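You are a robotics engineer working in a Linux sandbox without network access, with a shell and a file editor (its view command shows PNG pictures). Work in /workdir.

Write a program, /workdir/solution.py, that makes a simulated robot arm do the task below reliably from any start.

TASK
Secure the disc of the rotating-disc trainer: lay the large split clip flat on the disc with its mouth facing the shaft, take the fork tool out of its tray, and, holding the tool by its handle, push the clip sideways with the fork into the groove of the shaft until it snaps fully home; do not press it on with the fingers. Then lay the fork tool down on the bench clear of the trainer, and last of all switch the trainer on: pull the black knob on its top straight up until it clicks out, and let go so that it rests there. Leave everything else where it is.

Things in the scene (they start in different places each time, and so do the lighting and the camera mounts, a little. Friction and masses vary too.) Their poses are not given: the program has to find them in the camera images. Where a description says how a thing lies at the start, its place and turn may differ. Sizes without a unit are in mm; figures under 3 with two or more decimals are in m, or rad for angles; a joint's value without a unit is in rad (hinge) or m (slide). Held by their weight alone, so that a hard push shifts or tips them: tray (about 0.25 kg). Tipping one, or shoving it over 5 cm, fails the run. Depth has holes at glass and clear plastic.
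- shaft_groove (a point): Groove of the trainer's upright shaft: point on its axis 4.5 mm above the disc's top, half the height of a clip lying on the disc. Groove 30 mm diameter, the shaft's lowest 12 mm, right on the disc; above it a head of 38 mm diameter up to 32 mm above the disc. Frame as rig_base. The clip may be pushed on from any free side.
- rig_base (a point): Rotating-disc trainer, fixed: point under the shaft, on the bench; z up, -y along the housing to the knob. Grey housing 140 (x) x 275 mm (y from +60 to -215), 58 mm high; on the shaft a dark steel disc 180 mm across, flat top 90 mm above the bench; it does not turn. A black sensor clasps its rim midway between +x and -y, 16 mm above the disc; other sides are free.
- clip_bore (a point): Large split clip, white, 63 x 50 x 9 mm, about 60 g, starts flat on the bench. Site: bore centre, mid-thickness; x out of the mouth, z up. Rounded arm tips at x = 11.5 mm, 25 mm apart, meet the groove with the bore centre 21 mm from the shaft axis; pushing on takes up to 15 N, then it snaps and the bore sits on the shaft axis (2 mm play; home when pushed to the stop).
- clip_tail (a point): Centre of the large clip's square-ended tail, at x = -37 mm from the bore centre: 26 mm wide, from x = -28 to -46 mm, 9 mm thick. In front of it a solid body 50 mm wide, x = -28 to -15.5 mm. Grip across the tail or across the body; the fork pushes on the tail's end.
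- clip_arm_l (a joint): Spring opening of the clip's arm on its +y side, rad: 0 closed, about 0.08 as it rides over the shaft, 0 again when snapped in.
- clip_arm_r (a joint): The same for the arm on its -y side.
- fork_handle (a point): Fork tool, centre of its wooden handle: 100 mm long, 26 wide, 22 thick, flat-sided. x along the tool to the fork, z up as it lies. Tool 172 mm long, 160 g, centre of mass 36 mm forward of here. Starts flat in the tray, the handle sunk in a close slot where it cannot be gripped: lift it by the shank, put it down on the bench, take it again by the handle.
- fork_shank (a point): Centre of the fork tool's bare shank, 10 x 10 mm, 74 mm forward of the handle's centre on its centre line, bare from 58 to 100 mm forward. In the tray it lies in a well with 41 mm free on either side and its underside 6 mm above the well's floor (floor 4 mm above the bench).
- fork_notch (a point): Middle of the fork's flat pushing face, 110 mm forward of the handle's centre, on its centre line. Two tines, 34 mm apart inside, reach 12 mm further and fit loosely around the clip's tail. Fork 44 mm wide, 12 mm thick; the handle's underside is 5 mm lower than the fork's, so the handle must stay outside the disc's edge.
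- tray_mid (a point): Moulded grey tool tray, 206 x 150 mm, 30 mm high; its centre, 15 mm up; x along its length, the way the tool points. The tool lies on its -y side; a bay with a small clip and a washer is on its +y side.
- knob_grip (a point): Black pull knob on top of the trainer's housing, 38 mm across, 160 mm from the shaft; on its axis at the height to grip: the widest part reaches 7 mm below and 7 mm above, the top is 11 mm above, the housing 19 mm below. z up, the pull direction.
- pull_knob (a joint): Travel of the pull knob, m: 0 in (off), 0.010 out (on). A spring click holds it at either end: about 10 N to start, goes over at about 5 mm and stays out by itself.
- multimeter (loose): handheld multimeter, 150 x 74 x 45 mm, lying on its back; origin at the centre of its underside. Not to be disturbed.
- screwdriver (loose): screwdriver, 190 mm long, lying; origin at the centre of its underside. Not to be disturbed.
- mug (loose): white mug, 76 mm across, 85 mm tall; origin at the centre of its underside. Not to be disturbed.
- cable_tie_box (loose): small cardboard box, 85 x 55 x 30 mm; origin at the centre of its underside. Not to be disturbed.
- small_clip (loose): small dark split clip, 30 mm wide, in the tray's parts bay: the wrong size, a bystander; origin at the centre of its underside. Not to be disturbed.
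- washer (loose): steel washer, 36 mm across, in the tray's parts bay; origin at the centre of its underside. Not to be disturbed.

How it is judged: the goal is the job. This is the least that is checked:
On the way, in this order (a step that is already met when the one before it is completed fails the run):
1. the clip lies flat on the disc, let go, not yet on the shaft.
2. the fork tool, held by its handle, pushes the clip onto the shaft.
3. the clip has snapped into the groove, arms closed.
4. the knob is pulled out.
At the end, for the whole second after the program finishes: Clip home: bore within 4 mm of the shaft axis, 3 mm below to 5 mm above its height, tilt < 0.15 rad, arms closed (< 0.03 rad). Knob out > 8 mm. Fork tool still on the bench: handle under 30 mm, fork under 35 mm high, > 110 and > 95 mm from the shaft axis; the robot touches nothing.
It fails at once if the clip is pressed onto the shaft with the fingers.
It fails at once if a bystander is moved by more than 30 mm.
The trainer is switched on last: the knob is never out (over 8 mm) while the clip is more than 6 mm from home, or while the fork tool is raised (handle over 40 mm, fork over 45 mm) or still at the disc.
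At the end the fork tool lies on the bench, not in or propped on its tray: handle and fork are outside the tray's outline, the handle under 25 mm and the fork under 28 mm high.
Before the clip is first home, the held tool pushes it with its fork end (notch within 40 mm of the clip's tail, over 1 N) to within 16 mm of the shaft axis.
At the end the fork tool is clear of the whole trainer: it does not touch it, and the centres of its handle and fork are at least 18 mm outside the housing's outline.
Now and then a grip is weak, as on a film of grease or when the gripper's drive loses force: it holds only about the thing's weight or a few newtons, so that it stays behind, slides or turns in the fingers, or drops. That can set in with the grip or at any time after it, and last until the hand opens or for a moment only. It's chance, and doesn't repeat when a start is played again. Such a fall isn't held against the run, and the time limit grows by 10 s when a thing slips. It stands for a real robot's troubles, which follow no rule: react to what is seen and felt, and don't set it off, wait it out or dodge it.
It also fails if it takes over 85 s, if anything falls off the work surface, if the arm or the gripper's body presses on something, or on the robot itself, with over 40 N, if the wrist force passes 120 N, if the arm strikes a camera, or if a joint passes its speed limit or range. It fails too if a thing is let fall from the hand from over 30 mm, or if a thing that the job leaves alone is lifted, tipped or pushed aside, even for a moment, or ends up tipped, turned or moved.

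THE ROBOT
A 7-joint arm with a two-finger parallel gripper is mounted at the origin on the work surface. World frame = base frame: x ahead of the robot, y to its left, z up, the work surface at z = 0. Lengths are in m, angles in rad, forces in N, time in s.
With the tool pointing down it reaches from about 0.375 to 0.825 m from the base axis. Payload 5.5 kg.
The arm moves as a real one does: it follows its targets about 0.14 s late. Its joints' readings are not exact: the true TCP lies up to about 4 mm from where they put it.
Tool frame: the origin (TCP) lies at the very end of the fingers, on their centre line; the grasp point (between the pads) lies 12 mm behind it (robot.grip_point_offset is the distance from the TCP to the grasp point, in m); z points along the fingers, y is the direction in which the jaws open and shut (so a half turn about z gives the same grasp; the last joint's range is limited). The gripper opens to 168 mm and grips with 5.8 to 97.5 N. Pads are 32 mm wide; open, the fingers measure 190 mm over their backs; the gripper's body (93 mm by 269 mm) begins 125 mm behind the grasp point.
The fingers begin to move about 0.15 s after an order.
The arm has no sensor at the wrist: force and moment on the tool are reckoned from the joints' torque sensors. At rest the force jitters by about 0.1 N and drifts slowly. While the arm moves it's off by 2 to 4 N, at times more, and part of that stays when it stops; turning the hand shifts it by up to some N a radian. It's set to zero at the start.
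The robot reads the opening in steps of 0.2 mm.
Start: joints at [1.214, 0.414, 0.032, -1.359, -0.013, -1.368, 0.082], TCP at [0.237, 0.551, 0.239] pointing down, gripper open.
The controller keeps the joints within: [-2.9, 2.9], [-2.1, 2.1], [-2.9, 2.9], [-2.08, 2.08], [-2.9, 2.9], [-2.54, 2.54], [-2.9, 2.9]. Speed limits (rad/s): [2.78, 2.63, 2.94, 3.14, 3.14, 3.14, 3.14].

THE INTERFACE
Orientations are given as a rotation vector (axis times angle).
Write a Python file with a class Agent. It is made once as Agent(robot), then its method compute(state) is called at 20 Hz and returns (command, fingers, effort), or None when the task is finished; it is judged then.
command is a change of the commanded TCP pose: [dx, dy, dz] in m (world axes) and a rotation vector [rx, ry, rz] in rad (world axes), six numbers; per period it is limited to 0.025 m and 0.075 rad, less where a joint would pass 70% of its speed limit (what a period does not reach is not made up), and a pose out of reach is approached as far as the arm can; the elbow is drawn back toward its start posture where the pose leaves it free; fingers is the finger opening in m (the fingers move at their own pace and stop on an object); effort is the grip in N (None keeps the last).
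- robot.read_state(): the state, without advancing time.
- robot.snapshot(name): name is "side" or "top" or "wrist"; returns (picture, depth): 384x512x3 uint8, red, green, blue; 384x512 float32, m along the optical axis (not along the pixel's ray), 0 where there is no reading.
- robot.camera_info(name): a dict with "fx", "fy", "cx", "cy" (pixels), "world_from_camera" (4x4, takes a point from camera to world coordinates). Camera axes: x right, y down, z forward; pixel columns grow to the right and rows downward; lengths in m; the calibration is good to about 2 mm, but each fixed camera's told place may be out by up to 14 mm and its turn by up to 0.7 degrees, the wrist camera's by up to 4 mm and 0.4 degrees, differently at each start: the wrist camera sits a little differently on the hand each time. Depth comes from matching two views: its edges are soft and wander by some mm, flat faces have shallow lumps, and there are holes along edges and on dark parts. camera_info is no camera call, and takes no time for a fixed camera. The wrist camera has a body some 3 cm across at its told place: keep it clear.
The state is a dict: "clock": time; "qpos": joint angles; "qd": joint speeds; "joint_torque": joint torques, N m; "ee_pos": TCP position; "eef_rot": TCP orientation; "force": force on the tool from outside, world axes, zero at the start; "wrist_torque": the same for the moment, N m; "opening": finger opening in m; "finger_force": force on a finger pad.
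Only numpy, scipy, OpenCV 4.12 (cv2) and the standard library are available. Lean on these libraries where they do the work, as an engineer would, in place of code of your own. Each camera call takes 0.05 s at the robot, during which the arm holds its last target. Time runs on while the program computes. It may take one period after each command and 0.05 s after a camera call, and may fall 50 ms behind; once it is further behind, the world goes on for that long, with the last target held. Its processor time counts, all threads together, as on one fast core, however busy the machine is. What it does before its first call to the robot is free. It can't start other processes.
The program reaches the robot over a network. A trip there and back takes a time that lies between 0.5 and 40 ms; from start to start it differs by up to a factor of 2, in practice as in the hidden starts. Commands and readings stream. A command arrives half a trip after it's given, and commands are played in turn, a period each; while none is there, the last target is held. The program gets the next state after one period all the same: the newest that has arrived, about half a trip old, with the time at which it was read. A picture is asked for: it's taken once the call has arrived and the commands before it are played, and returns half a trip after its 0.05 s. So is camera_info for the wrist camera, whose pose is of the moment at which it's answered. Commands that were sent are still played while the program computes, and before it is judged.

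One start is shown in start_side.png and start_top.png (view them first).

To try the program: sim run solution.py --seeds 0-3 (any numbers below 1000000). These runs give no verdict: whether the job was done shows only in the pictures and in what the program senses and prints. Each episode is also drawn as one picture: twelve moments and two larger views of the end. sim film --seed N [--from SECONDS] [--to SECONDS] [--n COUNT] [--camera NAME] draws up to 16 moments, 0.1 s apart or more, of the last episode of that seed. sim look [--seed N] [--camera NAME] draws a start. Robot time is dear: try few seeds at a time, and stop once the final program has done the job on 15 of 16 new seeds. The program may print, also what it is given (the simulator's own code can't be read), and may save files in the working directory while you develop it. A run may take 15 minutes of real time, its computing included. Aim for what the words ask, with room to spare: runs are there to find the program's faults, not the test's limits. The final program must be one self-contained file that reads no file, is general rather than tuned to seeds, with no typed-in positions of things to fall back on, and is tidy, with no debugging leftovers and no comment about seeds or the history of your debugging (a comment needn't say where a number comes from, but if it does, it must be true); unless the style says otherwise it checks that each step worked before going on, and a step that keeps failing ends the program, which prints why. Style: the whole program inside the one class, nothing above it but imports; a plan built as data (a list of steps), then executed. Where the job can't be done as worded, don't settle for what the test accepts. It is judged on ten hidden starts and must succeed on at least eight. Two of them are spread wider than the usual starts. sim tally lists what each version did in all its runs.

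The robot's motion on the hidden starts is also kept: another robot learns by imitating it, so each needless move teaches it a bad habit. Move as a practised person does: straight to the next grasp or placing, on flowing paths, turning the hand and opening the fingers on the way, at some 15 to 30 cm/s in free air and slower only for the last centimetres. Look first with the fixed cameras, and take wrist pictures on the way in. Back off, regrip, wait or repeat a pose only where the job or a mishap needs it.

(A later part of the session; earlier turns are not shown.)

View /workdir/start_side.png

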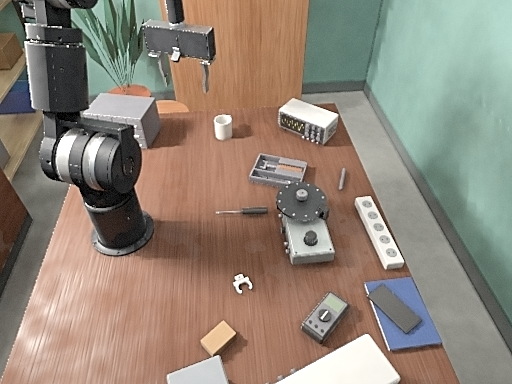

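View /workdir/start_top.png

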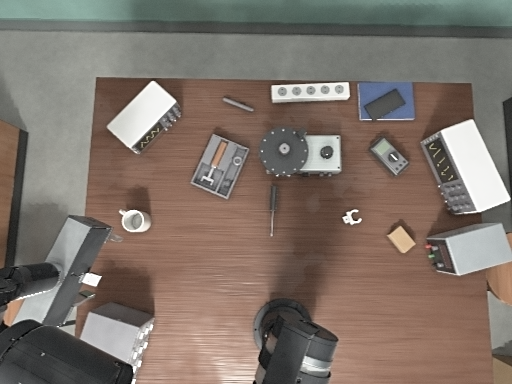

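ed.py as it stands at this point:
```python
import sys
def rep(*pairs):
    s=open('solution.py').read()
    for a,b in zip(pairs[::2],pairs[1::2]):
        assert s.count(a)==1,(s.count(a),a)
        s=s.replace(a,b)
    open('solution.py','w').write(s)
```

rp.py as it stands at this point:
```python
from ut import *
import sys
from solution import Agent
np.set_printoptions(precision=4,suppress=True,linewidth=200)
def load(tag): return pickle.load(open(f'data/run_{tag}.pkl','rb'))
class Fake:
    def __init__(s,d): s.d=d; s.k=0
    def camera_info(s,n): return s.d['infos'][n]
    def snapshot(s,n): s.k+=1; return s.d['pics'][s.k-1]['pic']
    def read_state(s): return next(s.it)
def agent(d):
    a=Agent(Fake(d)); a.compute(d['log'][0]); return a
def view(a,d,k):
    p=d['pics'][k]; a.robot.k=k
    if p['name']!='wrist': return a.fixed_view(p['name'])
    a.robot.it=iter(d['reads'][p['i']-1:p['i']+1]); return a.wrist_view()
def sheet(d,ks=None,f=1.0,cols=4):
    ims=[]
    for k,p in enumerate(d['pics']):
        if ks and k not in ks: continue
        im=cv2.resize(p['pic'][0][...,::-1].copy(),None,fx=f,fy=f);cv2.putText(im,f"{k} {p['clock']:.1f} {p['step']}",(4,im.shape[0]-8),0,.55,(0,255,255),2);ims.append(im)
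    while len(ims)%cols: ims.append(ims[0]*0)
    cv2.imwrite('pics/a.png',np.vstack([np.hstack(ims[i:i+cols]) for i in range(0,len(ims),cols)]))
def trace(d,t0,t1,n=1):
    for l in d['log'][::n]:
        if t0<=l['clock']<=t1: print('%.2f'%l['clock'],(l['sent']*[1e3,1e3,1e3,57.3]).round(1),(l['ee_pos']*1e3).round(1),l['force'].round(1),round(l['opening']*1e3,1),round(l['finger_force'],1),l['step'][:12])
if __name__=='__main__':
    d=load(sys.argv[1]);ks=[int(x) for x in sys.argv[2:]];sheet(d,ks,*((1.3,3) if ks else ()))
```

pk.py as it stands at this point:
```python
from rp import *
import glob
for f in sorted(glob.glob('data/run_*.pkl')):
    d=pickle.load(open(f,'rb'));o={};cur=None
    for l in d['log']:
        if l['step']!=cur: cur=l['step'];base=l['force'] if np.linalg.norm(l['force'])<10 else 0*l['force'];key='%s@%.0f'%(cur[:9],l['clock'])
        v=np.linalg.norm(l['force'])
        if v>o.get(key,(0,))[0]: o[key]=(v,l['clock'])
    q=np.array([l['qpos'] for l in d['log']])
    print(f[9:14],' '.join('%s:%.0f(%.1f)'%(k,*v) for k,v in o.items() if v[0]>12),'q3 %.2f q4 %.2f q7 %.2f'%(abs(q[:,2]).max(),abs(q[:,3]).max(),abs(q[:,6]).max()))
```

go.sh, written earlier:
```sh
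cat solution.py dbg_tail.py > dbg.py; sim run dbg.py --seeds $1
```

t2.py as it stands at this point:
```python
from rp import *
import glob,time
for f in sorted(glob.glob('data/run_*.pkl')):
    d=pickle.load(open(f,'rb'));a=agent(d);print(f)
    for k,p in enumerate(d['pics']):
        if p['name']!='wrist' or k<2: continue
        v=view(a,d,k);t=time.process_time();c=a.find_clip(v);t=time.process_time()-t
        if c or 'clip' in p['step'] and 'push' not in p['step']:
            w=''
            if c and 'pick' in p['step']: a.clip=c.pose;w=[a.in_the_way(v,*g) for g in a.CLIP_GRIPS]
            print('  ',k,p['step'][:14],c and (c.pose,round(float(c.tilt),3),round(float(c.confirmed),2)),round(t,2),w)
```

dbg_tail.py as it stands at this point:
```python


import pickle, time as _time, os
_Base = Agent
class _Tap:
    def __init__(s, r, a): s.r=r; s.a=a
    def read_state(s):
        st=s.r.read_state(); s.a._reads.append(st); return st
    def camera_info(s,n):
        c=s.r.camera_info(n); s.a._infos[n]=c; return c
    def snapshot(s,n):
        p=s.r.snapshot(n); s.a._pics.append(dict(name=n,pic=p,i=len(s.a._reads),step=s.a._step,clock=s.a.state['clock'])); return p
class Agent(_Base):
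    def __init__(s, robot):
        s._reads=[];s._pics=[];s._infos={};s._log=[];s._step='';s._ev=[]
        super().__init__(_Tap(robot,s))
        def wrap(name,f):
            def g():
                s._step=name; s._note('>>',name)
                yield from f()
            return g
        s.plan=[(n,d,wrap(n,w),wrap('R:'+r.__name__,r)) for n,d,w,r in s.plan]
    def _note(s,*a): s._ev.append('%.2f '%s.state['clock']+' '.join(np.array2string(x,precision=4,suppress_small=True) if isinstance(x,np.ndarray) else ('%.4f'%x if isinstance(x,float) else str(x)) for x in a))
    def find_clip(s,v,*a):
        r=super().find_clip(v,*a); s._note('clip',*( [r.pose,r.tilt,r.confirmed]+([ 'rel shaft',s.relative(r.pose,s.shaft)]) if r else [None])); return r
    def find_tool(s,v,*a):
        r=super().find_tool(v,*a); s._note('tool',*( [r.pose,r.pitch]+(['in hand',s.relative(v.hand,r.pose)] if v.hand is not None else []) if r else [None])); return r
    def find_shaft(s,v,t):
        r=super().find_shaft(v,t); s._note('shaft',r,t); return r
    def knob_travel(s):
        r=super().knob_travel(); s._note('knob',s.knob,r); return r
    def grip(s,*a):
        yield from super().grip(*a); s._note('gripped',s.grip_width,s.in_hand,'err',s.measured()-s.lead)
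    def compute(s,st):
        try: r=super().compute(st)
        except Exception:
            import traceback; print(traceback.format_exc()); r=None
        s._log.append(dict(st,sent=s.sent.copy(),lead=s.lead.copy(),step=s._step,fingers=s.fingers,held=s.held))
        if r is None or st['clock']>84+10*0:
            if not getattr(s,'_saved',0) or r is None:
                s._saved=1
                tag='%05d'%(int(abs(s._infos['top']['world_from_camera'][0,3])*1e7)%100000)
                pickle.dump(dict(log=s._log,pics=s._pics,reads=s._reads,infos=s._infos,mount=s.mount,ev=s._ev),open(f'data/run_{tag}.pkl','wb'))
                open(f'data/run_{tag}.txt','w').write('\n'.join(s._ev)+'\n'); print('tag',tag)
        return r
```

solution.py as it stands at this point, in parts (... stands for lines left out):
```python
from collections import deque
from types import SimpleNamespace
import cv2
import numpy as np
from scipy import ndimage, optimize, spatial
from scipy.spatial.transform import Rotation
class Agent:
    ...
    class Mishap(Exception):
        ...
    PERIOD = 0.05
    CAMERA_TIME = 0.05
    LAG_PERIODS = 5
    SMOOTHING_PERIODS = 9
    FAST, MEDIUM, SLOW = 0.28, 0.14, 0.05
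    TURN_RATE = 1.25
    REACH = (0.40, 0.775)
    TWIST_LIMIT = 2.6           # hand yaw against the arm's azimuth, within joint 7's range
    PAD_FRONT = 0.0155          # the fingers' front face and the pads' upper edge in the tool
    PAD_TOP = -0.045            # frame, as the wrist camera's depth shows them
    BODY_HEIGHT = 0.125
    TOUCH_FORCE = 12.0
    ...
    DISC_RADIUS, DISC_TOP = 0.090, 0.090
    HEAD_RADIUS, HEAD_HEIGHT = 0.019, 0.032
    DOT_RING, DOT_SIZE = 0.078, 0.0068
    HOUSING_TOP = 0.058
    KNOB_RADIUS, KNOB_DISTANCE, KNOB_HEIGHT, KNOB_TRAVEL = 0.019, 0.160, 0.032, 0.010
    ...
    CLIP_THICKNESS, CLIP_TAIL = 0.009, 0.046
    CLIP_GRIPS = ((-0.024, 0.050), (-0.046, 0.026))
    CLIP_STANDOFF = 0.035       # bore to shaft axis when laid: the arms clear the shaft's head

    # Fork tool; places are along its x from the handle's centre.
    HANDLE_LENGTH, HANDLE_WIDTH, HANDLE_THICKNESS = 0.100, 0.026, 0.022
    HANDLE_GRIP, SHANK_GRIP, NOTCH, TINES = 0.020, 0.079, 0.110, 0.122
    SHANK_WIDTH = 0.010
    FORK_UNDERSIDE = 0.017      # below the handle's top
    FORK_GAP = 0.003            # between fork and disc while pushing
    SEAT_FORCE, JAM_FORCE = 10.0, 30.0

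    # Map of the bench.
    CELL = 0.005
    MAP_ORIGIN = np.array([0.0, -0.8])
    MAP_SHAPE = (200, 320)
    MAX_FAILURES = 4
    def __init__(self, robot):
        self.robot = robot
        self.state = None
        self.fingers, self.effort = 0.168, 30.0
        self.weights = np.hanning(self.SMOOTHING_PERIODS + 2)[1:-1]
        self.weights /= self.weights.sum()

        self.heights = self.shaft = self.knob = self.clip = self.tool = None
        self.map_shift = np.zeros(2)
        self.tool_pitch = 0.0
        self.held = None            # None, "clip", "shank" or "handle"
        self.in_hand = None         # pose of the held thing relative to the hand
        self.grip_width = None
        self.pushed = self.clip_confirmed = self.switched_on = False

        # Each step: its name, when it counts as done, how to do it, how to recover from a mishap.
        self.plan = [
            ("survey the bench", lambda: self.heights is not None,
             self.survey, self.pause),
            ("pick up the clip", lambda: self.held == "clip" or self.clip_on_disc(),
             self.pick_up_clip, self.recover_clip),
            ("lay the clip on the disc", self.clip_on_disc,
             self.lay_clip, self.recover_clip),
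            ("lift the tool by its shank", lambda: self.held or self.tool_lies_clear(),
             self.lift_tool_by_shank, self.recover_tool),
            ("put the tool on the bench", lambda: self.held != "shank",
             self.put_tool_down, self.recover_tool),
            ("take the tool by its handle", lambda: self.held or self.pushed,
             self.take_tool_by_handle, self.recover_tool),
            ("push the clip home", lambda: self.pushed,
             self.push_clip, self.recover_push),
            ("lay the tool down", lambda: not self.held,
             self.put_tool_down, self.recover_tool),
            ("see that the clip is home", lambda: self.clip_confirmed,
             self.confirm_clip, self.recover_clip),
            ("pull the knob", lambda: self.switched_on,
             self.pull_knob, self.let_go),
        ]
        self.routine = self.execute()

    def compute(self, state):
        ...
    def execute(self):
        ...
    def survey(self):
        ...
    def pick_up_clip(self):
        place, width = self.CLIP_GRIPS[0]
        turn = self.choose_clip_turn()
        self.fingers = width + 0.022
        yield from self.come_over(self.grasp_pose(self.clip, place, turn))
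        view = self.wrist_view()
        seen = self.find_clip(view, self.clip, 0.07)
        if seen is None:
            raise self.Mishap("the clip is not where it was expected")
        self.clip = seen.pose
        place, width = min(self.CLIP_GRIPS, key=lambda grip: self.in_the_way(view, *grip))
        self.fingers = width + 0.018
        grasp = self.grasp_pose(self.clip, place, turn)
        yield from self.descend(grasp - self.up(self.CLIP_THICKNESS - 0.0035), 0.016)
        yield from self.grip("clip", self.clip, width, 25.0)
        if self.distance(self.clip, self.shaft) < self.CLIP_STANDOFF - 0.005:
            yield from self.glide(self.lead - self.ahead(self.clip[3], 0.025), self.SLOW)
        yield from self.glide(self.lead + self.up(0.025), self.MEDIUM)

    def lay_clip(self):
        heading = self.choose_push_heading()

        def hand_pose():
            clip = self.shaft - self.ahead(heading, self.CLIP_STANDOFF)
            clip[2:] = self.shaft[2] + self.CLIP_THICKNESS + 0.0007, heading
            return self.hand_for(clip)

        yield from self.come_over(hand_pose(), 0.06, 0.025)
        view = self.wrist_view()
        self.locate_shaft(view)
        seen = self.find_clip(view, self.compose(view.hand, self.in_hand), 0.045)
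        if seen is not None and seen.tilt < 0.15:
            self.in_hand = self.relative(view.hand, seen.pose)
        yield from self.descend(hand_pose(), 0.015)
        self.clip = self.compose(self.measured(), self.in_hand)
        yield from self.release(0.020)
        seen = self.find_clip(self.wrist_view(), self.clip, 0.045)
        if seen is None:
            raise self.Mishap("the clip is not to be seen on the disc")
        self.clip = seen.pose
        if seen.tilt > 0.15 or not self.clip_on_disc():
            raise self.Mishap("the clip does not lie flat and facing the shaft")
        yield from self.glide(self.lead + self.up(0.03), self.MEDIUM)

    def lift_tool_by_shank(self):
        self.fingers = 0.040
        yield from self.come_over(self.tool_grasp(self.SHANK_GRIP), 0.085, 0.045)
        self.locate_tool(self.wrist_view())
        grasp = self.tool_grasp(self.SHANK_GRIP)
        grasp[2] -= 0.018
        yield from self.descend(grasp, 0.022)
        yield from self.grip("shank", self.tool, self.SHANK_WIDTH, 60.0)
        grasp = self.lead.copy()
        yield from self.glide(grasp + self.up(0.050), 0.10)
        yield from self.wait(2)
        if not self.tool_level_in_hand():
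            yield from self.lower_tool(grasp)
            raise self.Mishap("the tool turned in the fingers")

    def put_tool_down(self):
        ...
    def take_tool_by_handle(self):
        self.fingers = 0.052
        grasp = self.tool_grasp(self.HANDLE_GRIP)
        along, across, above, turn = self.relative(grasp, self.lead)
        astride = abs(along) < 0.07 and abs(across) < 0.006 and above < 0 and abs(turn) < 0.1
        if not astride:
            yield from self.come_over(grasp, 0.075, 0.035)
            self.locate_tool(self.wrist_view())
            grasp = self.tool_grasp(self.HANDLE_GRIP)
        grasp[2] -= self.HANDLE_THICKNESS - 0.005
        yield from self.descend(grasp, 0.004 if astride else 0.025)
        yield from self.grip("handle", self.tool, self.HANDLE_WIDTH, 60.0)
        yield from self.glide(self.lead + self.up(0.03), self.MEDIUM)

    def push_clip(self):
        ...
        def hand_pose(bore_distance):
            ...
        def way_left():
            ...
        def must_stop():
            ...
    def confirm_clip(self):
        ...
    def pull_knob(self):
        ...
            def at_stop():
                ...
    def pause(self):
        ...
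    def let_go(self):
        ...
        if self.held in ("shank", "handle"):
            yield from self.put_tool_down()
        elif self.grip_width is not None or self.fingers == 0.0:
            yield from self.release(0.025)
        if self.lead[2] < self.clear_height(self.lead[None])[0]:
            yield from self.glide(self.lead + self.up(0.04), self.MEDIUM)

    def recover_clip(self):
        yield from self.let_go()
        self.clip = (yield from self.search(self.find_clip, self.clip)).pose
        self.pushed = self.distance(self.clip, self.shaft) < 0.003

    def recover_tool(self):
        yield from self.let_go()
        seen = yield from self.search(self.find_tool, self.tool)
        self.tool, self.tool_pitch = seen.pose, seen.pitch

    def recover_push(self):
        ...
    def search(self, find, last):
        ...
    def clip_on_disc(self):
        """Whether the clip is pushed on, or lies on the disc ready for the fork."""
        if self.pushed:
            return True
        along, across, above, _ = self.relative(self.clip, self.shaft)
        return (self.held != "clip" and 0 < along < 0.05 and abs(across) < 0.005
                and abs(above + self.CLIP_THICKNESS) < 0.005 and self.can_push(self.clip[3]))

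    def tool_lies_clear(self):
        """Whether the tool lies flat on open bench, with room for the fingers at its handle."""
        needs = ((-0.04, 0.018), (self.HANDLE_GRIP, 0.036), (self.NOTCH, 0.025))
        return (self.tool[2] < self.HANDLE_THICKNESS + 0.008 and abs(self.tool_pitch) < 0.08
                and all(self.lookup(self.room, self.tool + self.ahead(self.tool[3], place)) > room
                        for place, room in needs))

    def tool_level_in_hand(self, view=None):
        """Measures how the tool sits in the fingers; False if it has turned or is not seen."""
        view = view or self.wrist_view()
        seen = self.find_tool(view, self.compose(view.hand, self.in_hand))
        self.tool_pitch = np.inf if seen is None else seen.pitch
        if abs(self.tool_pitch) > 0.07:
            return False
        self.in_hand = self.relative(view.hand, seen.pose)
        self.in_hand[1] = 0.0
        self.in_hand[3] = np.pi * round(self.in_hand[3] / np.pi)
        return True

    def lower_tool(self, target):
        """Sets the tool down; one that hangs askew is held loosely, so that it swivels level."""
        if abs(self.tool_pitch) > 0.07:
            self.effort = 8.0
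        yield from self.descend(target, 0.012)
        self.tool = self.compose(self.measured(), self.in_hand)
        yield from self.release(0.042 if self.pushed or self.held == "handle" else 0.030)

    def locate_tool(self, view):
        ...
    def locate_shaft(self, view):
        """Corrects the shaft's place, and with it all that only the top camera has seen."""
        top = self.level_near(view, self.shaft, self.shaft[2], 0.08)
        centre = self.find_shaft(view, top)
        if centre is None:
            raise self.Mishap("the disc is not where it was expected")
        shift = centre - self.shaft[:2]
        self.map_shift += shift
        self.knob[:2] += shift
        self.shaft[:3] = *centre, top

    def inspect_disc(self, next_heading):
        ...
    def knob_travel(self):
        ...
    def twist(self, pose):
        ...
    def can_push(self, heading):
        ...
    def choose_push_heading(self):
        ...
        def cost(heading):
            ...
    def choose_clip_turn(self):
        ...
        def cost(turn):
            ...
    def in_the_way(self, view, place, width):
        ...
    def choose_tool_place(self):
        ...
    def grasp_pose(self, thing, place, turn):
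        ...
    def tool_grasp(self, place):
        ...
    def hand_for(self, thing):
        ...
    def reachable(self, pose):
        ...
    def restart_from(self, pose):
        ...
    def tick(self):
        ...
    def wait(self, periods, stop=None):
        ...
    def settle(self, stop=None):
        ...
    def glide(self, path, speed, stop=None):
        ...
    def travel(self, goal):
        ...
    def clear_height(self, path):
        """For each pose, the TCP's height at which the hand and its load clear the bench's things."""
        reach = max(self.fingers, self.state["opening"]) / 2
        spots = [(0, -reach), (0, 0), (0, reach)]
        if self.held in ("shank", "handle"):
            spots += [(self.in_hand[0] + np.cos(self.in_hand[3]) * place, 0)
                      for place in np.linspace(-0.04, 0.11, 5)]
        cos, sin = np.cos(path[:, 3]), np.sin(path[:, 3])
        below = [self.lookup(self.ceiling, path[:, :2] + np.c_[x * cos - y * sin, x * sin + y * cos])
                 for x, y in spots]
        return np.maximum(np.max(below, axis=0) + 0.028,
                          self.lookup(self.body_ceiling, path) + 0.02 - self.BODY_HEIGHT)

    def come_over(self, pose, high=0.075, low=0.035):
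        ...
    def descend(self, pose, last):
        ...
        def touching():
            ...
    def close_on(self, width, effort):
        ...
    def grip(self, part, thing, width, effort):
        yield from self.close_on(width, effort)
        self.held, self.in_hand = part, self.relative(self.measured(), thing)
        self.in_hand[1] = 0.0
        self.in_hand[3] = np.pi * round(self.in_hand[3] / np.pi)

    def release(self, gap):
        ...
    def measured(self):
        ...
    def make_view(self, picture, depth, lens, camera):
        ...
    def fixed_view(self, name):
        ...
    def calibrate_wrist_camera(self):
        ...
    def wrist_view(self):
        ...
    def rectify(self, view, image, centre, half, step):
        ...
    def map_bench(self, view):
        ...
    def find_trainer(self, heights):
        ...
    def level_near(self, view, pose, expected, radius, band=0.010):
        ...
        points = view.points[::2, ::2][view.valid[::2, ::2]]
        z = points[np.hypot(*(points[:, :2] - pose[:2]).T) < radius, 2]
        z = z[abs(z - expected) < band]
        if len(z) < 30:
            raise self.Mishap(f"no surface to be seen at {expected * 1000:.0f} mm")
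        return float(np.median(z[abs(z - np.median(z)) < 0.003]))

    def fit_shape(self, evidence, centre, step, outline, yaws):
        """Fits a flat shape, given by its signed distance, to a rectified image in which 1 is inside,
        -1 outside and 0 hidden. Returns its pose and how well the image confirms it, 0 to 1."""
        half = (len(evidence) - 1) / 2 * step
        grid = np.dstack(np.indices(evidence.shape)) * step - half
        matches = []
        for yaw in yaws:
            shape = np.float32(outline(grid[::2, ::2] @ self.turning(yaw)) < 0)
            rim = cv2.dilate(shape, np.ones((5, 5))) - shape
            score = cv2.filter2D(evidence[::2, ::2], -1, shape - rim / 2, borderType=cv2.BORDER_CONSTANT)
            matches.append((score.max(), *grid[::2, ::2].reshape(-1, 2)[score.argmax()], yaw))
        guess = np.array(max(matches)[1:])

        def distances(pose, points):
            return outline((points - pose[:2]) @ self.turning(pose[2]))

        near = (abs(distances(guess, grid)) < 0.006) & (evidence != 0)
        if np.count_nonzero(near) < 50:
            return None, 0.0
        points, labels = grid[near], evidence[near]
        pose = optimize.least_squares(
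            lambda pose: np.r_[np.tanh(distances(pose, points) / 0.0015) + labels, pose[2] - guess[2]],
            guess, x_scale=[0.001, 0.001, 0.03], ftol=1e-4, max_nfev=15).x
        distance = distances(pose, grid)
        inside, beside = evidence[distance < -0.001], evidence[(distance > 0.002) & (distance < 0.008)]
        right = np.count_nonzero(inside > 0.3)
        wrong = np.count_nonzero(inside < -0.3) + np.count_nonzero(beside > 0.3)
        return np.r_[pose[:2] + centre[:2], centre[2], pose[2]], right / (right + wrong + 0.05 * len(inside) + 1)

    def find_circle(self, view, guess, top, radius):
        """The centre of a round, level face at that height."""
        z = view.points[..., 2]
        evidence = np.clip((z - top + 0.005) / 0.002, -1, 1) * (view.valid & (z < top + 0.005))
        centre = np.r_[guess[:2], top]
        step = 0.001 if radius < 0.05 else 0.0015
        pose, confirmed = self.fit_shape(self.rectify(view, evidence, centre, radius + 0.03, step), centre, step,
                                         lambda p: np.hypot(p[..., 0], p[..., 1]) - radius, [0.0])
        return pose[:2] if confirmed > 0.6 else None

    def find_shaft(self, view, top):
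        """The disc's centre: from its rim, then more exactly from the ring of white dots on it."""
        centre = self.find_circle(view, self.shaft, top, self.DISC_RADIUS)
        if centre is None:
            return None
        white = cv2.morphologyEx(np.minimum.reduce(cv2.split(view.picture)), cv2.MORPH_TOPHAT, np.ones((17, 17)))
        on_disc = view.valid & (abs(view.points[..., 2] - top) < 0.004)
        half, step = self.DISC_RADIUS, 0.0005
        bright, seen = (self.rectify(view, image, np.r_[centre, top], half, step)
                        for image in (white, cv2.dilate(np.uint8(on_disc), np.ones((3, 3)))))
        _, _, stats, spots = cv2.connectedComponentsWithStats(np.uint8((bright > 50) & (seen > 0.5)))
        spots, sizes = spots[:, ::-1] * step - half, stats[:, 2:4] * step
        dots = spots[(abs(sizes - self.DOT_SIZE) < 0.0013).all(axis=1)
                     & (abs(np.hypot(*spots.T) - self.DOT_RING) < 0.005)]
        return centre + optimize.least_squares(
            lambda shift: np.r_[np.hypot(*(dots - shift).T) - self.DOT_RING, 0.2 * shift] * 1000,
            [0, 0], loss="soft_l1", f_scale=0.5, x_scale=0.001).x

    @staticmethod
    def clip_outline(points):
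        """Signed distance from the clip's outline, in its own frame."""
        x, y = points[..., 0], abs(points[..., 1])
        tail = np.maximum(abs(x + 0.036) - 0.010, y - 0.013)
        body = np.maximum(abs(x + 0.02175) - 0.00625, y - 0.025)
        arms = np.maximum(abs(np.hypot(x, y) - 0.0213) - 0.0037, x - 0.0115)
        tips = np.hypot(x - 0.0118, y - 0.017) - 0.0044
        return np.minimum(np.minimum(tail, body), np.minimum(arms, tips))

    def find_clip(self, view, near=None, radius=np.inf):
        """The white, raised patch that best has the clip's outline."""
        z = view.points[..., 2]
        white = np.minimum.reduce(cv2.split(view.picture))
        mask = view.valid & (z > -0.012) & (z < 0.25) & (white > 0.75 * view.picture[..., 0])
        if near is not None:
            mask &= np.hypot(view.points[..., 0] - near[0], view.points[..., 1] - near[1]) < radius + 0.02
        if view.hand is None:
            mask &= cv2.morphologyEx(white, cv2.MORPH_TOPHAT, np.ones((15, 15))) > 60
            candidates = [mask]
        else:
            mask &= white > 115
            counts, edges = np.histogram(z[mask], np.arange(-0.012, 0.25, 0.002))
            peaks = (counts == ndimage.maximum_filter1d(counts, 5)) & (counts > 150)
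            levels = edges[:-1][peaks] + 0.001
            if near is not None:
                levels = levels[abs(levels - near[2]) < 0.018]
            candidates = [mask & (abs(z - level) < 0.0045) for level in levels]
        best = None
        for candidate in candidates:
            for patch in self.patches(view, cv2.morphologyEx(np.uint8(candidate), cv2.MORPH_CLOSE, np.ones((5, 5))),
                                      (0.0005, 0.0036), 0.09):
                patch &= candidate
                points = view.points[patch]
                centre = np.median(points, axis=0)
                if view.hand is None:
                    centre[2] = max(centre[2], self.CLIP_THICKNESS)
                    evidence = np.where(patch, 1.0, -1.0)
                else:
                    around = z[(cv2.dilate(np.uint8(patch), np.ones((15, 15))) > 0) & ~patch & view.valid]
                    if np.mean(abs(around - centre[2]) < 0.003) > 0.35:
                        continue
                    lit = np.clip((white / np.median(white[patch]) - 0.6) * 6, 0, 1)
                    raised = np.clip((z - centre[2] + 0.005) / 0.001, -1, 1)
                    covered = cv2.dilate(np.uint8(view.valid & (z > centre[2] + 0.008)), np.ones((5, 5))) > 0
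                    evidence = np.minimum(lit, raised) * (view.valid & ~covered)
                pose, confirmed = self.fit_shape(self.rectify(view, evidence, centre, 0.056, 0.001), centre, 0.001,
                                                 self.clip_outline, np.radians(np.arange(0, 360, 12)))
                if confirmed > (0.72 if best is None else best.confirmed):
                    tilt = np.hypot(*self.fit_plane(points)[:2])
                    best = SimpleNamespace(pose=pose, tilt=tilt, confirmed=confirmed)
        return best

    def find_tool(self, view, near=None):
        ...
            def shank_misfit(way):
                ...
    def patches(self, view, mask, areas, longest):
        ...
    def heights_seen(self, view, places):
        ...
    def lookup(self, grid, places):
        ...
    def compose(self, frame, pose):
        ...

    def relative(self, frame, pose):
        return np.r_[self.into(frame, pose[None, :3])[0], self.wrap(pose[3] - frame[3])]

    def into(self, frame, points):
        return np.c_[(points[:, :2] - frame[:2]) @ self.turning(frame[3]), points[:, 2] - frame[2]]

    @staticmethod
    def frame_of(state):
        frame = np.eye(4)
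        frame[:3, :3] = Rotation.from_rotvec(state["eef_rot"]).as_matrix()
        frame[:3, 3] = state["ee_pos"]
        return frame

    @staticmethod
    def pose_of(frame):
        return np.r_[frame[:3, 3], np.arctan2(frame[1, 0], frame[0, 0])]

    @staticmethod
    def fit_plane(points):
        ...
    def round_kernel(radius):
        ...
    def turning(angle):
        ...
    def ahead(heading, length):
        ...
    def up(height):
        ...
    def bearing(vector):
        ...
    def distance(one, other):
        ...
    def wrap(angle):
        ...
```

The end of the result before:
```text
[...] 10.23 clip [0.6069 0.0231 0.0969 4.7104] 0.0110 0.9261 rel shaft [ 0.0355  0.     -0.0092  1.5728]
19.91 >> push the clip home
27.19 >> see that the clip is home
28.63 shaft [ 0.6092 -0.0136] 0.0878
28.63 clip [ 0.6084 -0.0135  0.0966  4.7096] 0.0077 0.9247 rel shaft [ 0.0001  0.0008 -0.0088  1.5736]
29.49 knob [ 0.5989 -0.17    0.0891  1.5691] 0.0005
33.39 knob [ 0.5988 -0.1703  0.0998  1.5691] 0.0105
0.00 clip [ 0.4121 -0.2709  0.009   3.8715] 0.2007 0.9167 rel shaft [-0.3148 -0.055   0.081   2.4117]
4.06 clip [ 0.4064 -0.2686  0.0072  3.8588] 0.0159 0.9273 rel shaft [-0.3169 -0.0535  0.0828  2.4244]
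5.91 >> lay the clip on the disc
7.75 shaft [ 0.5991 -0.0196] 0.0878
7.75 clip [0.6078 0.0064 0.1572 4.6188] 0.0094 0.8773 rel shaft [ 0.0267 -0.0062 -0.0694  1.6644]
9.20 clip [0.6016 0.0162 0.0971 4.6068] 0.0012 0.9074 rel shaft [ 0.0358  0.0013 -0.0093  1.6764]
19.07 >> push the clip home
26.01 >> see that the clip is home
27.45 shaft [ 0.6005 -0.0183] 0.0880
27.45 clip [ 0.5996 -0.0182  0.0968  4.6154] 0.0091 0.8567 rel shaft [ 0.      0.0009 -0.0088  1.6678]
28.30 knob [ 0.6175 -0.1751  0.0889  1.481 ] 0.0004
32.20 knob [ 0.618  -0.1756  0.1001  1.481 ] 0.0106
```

```bash
cd /workdir; cat > e1.py <<'E'
from ed import rep
rep('''                    around = z[(cv2.dilate(np.uint8(patch), np.ones((15, 15))) > 0) & ~patch & view.valid]
                    if np.mean(abs(around - centre[2]) < 0.003) > 0.35:
                        continue
                    lit = np.clip((white / np.median(white[patch]) - 0.6) * 6, 0, 1)
                    raised = np.clip((z - centre[2] + 0.005) / 0.001, -1, 1)
                    covered = cv2.dilate(np.uint8(view.valid & (z > centre[2] + 0.008)), np.ones((5, 5))) > 0
                    evidence = np.minimum(lit, raised) * (view.valid & ~covered)
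''','''                    around = z[(cv2.dilate(np.uint8(patch), np.ones((15, 15))) > 0) & ~patch & view.valid]
                    if np.mean(around < centre[2] - 0.005) < 0.35:
                        continue
                    evidence = self.level_evidence(view, centre[2])
''',
'''        z = view.points[..., 2]
        evidence = np.clip((z - top + 0.005) / 0.002, -1, 1) * (view.valid & (z < top + 0.005))
''','''        evidence = self.level_evidence(view, top)
''',
'''    def fit_shape(''','''    def level_evidence(self, view, top):
        """1 where a face at that height is seen, -1 where something lower is, 0 where it is hidden."""
        z = view.points[..., 2]
        covered = cv2.dilate(np.uint8(view.valid & (z > top + 0.007)), np.ones((5, 5))) > 0
        return np.clip((z - top + 0.004) / 0.0015, -1, 1) * (view.valid & ~covered)

    def fit_shape(''')
E
python3 e1.py; OMP_NUM_THREADS=1 python3 t2.py; cat > t3.py <<'E'
from rp import *
import glob
def dots(a,v,top):
    w=cv2.morphologyEx(v.picture.min(2),cv2.MORPH_TOPHAT,np.ones((17,17)))
    on=cv2.dilate(np.uint8(v.valid&(abs(v.points[...,2]-top)<.004)),np.ones((3,3)))
    c=np.r_[a.shaft[:2],top];b,s=(a.rectify(v,i,c,.12,.0005) for i in(w,on))
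    _,_,st,sp=cv2.connectedComponentsWithStats(np.uint8((b>50)&(s>.5)))
    return (sp[:,::-1]*.0005-.12+c[:2])[(abs(st[:,2:4]*.0005-.0068)<.0013).all(1)]
for f in sorted(glob.glob('data/run_*.pkl')):
    d=pickle.load(open(f,'rb'));a=agent(d);V={}
    for k,p in enumerate(d['pics']):
        if p['name']=='wrist': V.setdefault(p['step'][:8],[]).append(k)
    if 'see that' not in V: continue
    v0=view(a,d,V['lay the '][0]);a.locate_shaft(v0);top=a.shaft[2];D0=dots(a,v0,top)
    ang=np.angle(np.mean(np.exp(12j*np.arctan2(*(D0-a.shaft[:2]).T[::-1]))))/12+np.arange(12)*np.pi/6
    ring=a.shaft[:2]+.078*np.c_[np.cos(ang),np.sin(ang)]
    o=[]
    for k in (V['lay the '][1],V['push the'][1],V['see that'][0]):
        v=view(a,d,k);D=dots(a,v,top)
        e=[q-ring[np.argmin(np.hypot(*(ring-q).T))] for q in D];e=[x for x in e if np.hypot(*x)<.008]
        o.append((len(e),(np.mean(e,0)*1000).round(1) if e else None))
    print(f,len(D0),round(v0.hand[3],1),o)
E
python3 t3.py
```

```text
data/run_15520.pkl
   2 pick up the cl (array([ 0.5037, -0.3029,  0.0064,  4.8812]), 0.009, 0.95) 0.07 [np.False_, np.False_]
   3 lay the clip o (array([0.6429, 0.0269, 0.16  , 4.5538]), 0.012, 0.92) 0.2 
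   4 lay the clip o (array([0.6448, 0.0398, 0.097 , 4.5371]), 0.005, 0.95) 0.13 
   13 see that the c (array([0.6393, 0.0062, 0.0964, 4.5373]), 0.015, 0.94) 0.12 
data/run_32868.pkl
   2 pick up the cl (array([ 0.4437, -0.3504,  0.007 ,  5.3853]), 0.017, 0.95) 0.06 [np.False_, np.False_]
   3 lay the clip o (array([0.6317, 0.0471, 0.1588, 4.7254]), 0.013, 0.92) 0.2 
   4 lay the clip o (array([0.6313, 0.0669, 0.0972, 4.7178]), 0.01, 0.95) 0.15 
   12 lay the tool d (array([0.5227, 0.3563, 0.0284, 4.2932]), 0.014, 0.77) 0.07 
   13 see that the c (array([0.6332, 0.0326, 0.0969, 4.709 ]), 0.012, 0.94) 0.19 
data/run_44473.pkl
   2 pick up the cl (array([ 0.3189, -0.2747,  0.0078,  2.1486]), 0.015, 0.95) 0.05 [np.False_, np.False_]
   3 lay the clip o (array([0.6196, 0.0643, 0.16  , 4.4588]), 0.023, 0.9) 0.06 
   4 lay the clip o (array([0.6288, 0.0746, 0.0974, 4.5289]), 0.006, 0.94) 0.16 
   8 put the tool o (array([0.5498, 0.4188, 0.015 , 4.667 ]), 0.044, 0.73) 0.07 
   13 see that the c (array([0.6241, 0.04  , 0.0971, 4.5475]), 0.013, 0.93) 0.22 
   14 pull the knob (array([ 0.8872, -0.0864,  0.0315,  0.8833]), 0.11, 0.79) 0.05 
data/run_56432.pkl
   2 pick up the cl (array([ 0.4437, -0.2893,  0.0065,  1.1167]), 0.01, 0.95) 0.09 [np.False_, np.False_]
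   3 lay the clip o (array([0.6182, 0.0047, 0.1593, 4.7472]), 0.013, 0.91) 0.17 
   4 lay the clip o (array([0.6072, 0.0228, 0.0969, 4.7034]), 0.011, 0.95) 0.11 
   11 lay the tool d (array([0.4738, 0.3173, 0.0288, 4.4239]), 0.01, 0.8) 0.06 
   13 see that the c (array([ 0.6084, -0.0129,  0.0966,  4.7104]), 0.008, 0.94) 0.19 
data/run_66235.pkl
   2 pick up the cl (array([ 0.3717, -0.2193,  0.0073,  2.8166]), 0.016, 0.94) 0.05 [np.False_, np.False_]
   3 lay the clip o (array([0.6119, 0.0258, 0.1587, 4.6861]), 0.062, 0.87) 0.21 
   4 lay the clip o (array([0.6159, 0.0255, 0.0972, 4.8115]), 0.013, 0.93) 0.08 
   8 put the tool o (array([0.525 , 0.2154, 0.0151, 4.8599]), 0.036, 0.73) 0.07 
   13 see that the c (array([ 0.6204, -0.0092,  0.0969,  4.8144]), 0.019, 0.94) 0.12 
   14 R:recover_clip (array([ 0.6208, -0.0093,  0.0971,  4.8069]), 0.008, 0.93) 0.13 
   17 R:recover_clip (array([ 0.62  , -0.0092,  0.097 ,  4.8204]), 0.02, 0.93) 0.2 
   18 see that the c (array([ 0.6204, -0.0095,  0.0973,  4.8149]), 0.011, 0.94) 0.27 
   19 R:recover_clip (array([ 0.621 , -0.0098,  0.0972,  4.8181]), 0.012, 0.93) 0.13 
   22 R:recover_clip (array([ 0.6204, -0.0097,  0.097 ,  4.8211]), 0.009, 0.93) 0.23 
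   25 see that the c (array([ 0.6199, -0.0102,  0.0961,  4.8148]), 0.022, 0.93) 0.2 
   26 R:recover_clip (array([ 0.6204, -0.0096,  0.0971,  4.7974]), 0.009, 0.94) 0.09 
   29 R:recover_clip (array([ 0.6201, -0.0099,  0.0969,  4.8223]), 0.02, 0.94) 0.29 
   32 pick up the cl (array([ 0.6205, -0.0094,  0.0975,  4.8036]), 0.008, 0.94) 0.32 [np.True_, np.False_]
   33 lay the clip o (array([0.5616, 0.0112, 0.0879, 4.5384]), 0.079, 0.72) 0.19 
   34 lay the clip o (array([0.6185, 0.0259, 0.0972, 4.8094]), 0.01, 0.94) 0.12 
   40 see that the c (array([ 0.6205, -0.0094,  0.0969,  4.7951]), 0.016, 0.94) 0.16 
data/run_87935.pkl
   2 pick up the cl (array([ 0.4066, -0.269 ,  0.0072,  3.8503]), 0.015, 0.94) 0.05 [np.False_, np.False_]
   3 lay the clip o (array([0.6078, 0.0063, 0.1572, 4.6197]), 0.01, 0.91) 0.18 
   4 lay the clip o (array([0.602 , 0.0155, 0.0971, 4.6136]), 0.003, 0.95) 0.14 
   8 put the tool o (array([0.5503, 0.2203, 0.015 , 4.8542]), 0.035, 0.72) 0.07 
   11 lay the tool d (array([0.5024, 0.3343, 0.0294, 4.5632]), 0.012, 0.79) 0.08 
   13 see that the c (array([ 0.5994, -0.0188,  0.0968,  4.6021]), 0.011, 0.94) 0.14 
data/run_15520.pkl 9 -1.7 [(7, array([1.5, 0.9])), (0, None), (10, array([0.7, 0.7]))]
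data/run_32868.pkl 9 -1.6 [(6, array([1.6, 1.1])), (0, None), (9, array([2.7, 0.9]))]
data/run_44473.pkl 4 1.3 [(1, array([1.7, 1.5])), (0, None), (10, array([0.8, 1.9]))]
data/run_56432.pkl 7 -1.5 [(7, array([ 1.3, -0.3])), (2, array([ 2.4, -2.3])), (7, array([ 2.4, -1.4]))]
data/run_66235.pkl 3 1.6 [(1, array([1.5, 1.2])), (2, array([1.8, 0.1])), (9, array([0.8, 1.6]))]
data/run_87935.pkl 9 -1.7 [(8, array([1.8, 1.2])), (1, array([ 1.5, -0.7])), (10, array([1.4, 1.2]))]
```

```bash
cd /workdir; cat > e1.py <<'E'
from ed import rep
rep("(0.72 if best","(0.82 if best",
'''        centre = self.find_shaft(view, top)
        if centre is None:
            raise self.Mishap("the disc is not where it was expected")
        shift = centre - self.shaft[:2]
''','''        centre = self.find_circle(view, self.shaft, top, self.DISC_RADIUS)
        if centre is None:
            raise self.Mishap("the disc is not where it was expected")
        centre = self.centre_of_dots(view, centre, top)
        shift = centre - self.shaft[:2]
''',
'''    def find_shaft(self, view, top):
        """The disc's centre: from its rim, then more exactly from the ring of white dots on it."""
        centre = self.find_circle(view, self.shaft, top, self.DISC_RADIUS)
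        if centre is None:
            return None
''','''    def centre_of_dots(self, view, centre, top):
        """Refines the disc's centre by as many of the white dots near its rim as are in view."""
''',
'''        seen = self.find_clip(self.wrist_view(), self.clip, 0.045)
''','''        view = self.wrist_view()
        self.shaft[:2] = self.centre_of_dots(view, self.shaft[:2], self.shaft[2])
        seen = self.find_clip(view, self.clip, 0.045)
''',
"lambda: self.held or self.tool_lies_clear(),","lambda: self.held or self.handle_is_free(),",
"lambda: self.held or self.pushed,","lambda: self.held or self.pushed and self.tool_lies_clear(),",
'''        grasp = self.lead.copy()
        yield from self.glide(grasp + self.up(0.050), 0.10)
        yield from self.wait(2)
        if not self.tool_level_in_hand():
''','''        grasp, pitch = self.lead.copy(), self.tool_pitch
        yield from self.glide(grasp + self.up(0.050), 0.10)
        yield from self.wait(2)
        if not self.tool_level_in_hand() and abs(self.tool_pitch - pitch) > self.LEVEL:
''',
'''        yield from self.grip("handle", self.tool, self.HANDLE_WIDTH, 60.0)
''','''        yield from self.grip("handle", self.tool, self.HANDLE_WIDTH, 60.0)
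        if self.room_at(self.NOTCH) < 0.015 < self.room_at(-0.09):
            yield from self.glide(self.lead - self.ahead(self.tool[3], 0.04) + self.up(0.008), self.MEDIUM)
''',
'''    def tool_lies_clear(self):
        """Whether the tool lies flat on open bench, with room for the fingers at its handle."""
        needs = ((-0.04, 0.018), (self.HANDLE_GRIP, 0.036), (self.NOTCH, 0.025))
        return (self.tool[2] < self.HANDLE_THICKNESS + 0.008 and abs(self.tool_pitch) < 0.08
                and all(self.lookup(self.room, self.tool + self.ahead(self.tool[3], place)) > room
                        for place, room in needs))
''','''    def room_at(self, place):
        """The distance from that place on the tool to the nearest other thing on the bench."""
        return self.lookup(self.room, self.tool + self.ahead(self.tool[3], place))

    def handle_is_free(self):
        """Whether the tool lies flat on the bench, with room for the fingers at its handle."""
        return (self.tool[2] < self.HANDLE_THICKNESS + 0.008 and abs(self.tool_pitch) < self.LEVEL
                and self.room_at(self.HANDLE_GRIP) > 0.032)

    def tool_lies_clear(self):
        return self.handle_is_free() and self.room_at(-0.04) > 0.018 and self.room_at(self.NOTCH) > 0.028
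''',
'''        self.tool_pitch = np.inf if seen is None else seen.pitch
        if abs(self.tool_pitch) > 0.07:
            return False
        self.in_hand = self.relative(view.hand, seen.pose)
        self.in_hand[1] = 0.0
        self.in_hand[3] = np.pi * round(self.in_hand[3] / np.pi)
        return True
''','''        self.tool_pitch = np.pi / 4 if seen is None else seen.pitch
        if abs(self.tool_pitch) > self.LEVEL:
            return False
        self.in_hand = self.squared_up(self.relative(view.hand, seen.pose))
        return True
''',
'''        self.held, self.in_hand = part, self.relative(self.measured(), thing)
        self.in_hand[1] = 0.0
        self.in_hand[3] = np.pi * round(self.in_hand[3] / np.pi)
''','''        self.held, self.in_hand = part, self.squared_up(self.relative(self.measured(), thing))
        if part == "shank":
            self.in_hand[2] += self.SHANK_GRIP * self.tool_pitch
''',
'''    @staticmethod
    def frame_of(''','''    @staticmethod
    def squared_up(in_hand):
        """Flat pads centre a flat-sided thing and turn it parallel to them."""
        return np.array([in_hand[0], 0, in_hand[2], np.pi * round(in_hand[3] / np.pi)])

    @staticmethod
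    def frame_of(''',
"        if abs(self.tool_pitch) > 0.07:\n            self.effort","        if abs(self.tool_pitch) > self.LEVEL:\n            self.effort",
"    FORK_GAP =","    LEVEL = 0.07                # pitch up to which the tool counts as level\n    FORK_GAP =",
'''        spots = [(0, -reach), (0, 0), (0, reach)]
        if self.held in ("shank", "handle"):
''','''        spots, margin = [(0, -reach), (0, 0), (0, reach)], 0.028
        if self.held in ("shank", "handle"):
            margin += min(0.11 * abs(self.tool_pitch), 0.05)
''',
"np.max(below, axis=0) + 0.028,","np.max(below, axis=0) + margin,",
'''    def recover_clip(self):
        yield from self.let_go()
''','''    def recover_clip(self):
        if self.held == "clip":
            return
        yield from self.let_go()
''',
"self.release(0.042 if self.pushed or self.held == \"handle\" else 0.030)","self.release(0.030)")
E
python3 e1.py; sed -i "s/def find_shaft(s,v,t):/def centre_of_dots(s,v,c,t):/; s/super().find_shaft(v,t)/super().centre_of_dots(v,c,t)/" dbg_tail.py; mkdir -p old; mv data/run_* old/; sh go.sh 6,8-14 | grep -v drawn; python3 pk.py
```

```text
seed 6: ran (39.18 s, 0.49 s of it while the program computed)
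  peaks (forces smoothed over 0.04 s; joint_speed as a share of its limit): {'wrist_N': 24.45, 'joint_speed': 0.44}
  printed:
    19.1 s, push the clip home: it slipped out of the fingers
    Done after 37.8 s.
    tag 66235
seed 8: ran (34.61 s, 0.61 s of it while the program computed)
  peaks (forces smoothed over 0.04 s; joint_speed as a share of its limit): {'wrist_N': 33.78, 'joint_speed': 0.48}
  printed:
    Done after 33.2 s.
    tag 26566
seed 9: ran (33.93 s, 0.48 s of it while the program computed)
  peaks (forces smoothed over 0.04 s; joint_speed as a share of its limit): {'wrist_N': 23.81, 'joint_speed': 0.46}
  printed:
    Done after 32.5 s.
    tag 78367
seed 10: ran (33.73 s, 0.65 s of it while the program computed)
  peaks (forces smoothed over 0.04 s; joint_speed as a share of its limit): {'wrist_N': 26.14, 'joint_speed': 0.36}
  printed:
    Done after 32.4 s.
    tag 98913
seed 11: ran (34.12 s, 0.49 s of it while the program computed)
  peaks (forces smoothed over 0.04 s; joint_speed as a share of its limit): {'wrist_N': 18.85, 'joint_speed': 0.51}
  printed:
    Done after 32.8 s.
    tag 50049
seed 12: ran (32.65 s, 0.6 s of it while the program computed)
  peaks (forces smoothed over 0.04 s; joint_speed as a share of its limit): {'wrist_N': 17.82, 'joint_speed': 0.49}
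  printed:
    Done after 31.3 s.
    tag 66702
seed 13: ran (33.01 s, 0.43 s of it while the program computed)
  peaks (forces smoothed over 0.04 s; joint_speed as a share of its limit): {'wrist_N': 30.42, 'joint_speed': 0.43}
  printed:
    Done after 31.6 s.
    tag 73464
seed 14: ran (33.91 s, 0.66 s of it while the program computed)
  peaks (forces smoothed over 0.04 s; joint_speed as a share of its limit): {'wrist_N': 20.15, 'joint_speed': 0.48}
  printed:
    Done after 32.5 s.
    tag 23869
8 run
23869 push the @18:21(22.8) pull the @27:14(30.3) q3 0.43 q4 1.88 q7 1.89
26566 lift the @11:17(14.3) push the @20:18(23.4) pull the @28:33(30.8) q3 0.47 q4 1.82 q7 1.61
50049 lay the c@6:21(9.8) push the @20:19(23.6) pull the @28:19(30.9) q3 0.48 q4 1.85 q7 1.76
66235 pick up t@0:17(5.8) lay the c@6:17(5.8) push the @25:20(28.6) pull the @33:26(35.9) q3 0.50 q4 1.92 q7 1.87
66702 push the @18:18(21.8) pull the @26:17(29.2) q3 0.60 q4 1.85 q7 1.94
73464 push the @18:18(21.9) pull the @26:30(29.2) q3 0.60 q4 1.88 q7 2.18
78367 push the @19:18(21.9) pull the @27:24(30.1) q3 0.59 q4 1.90 q7 1.74
98913 pick up t@1:29(5.5) push the @19:18(22.8) pull the @27:19(30.2) q3 0.54 q4 1.86 q7 1.83
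```

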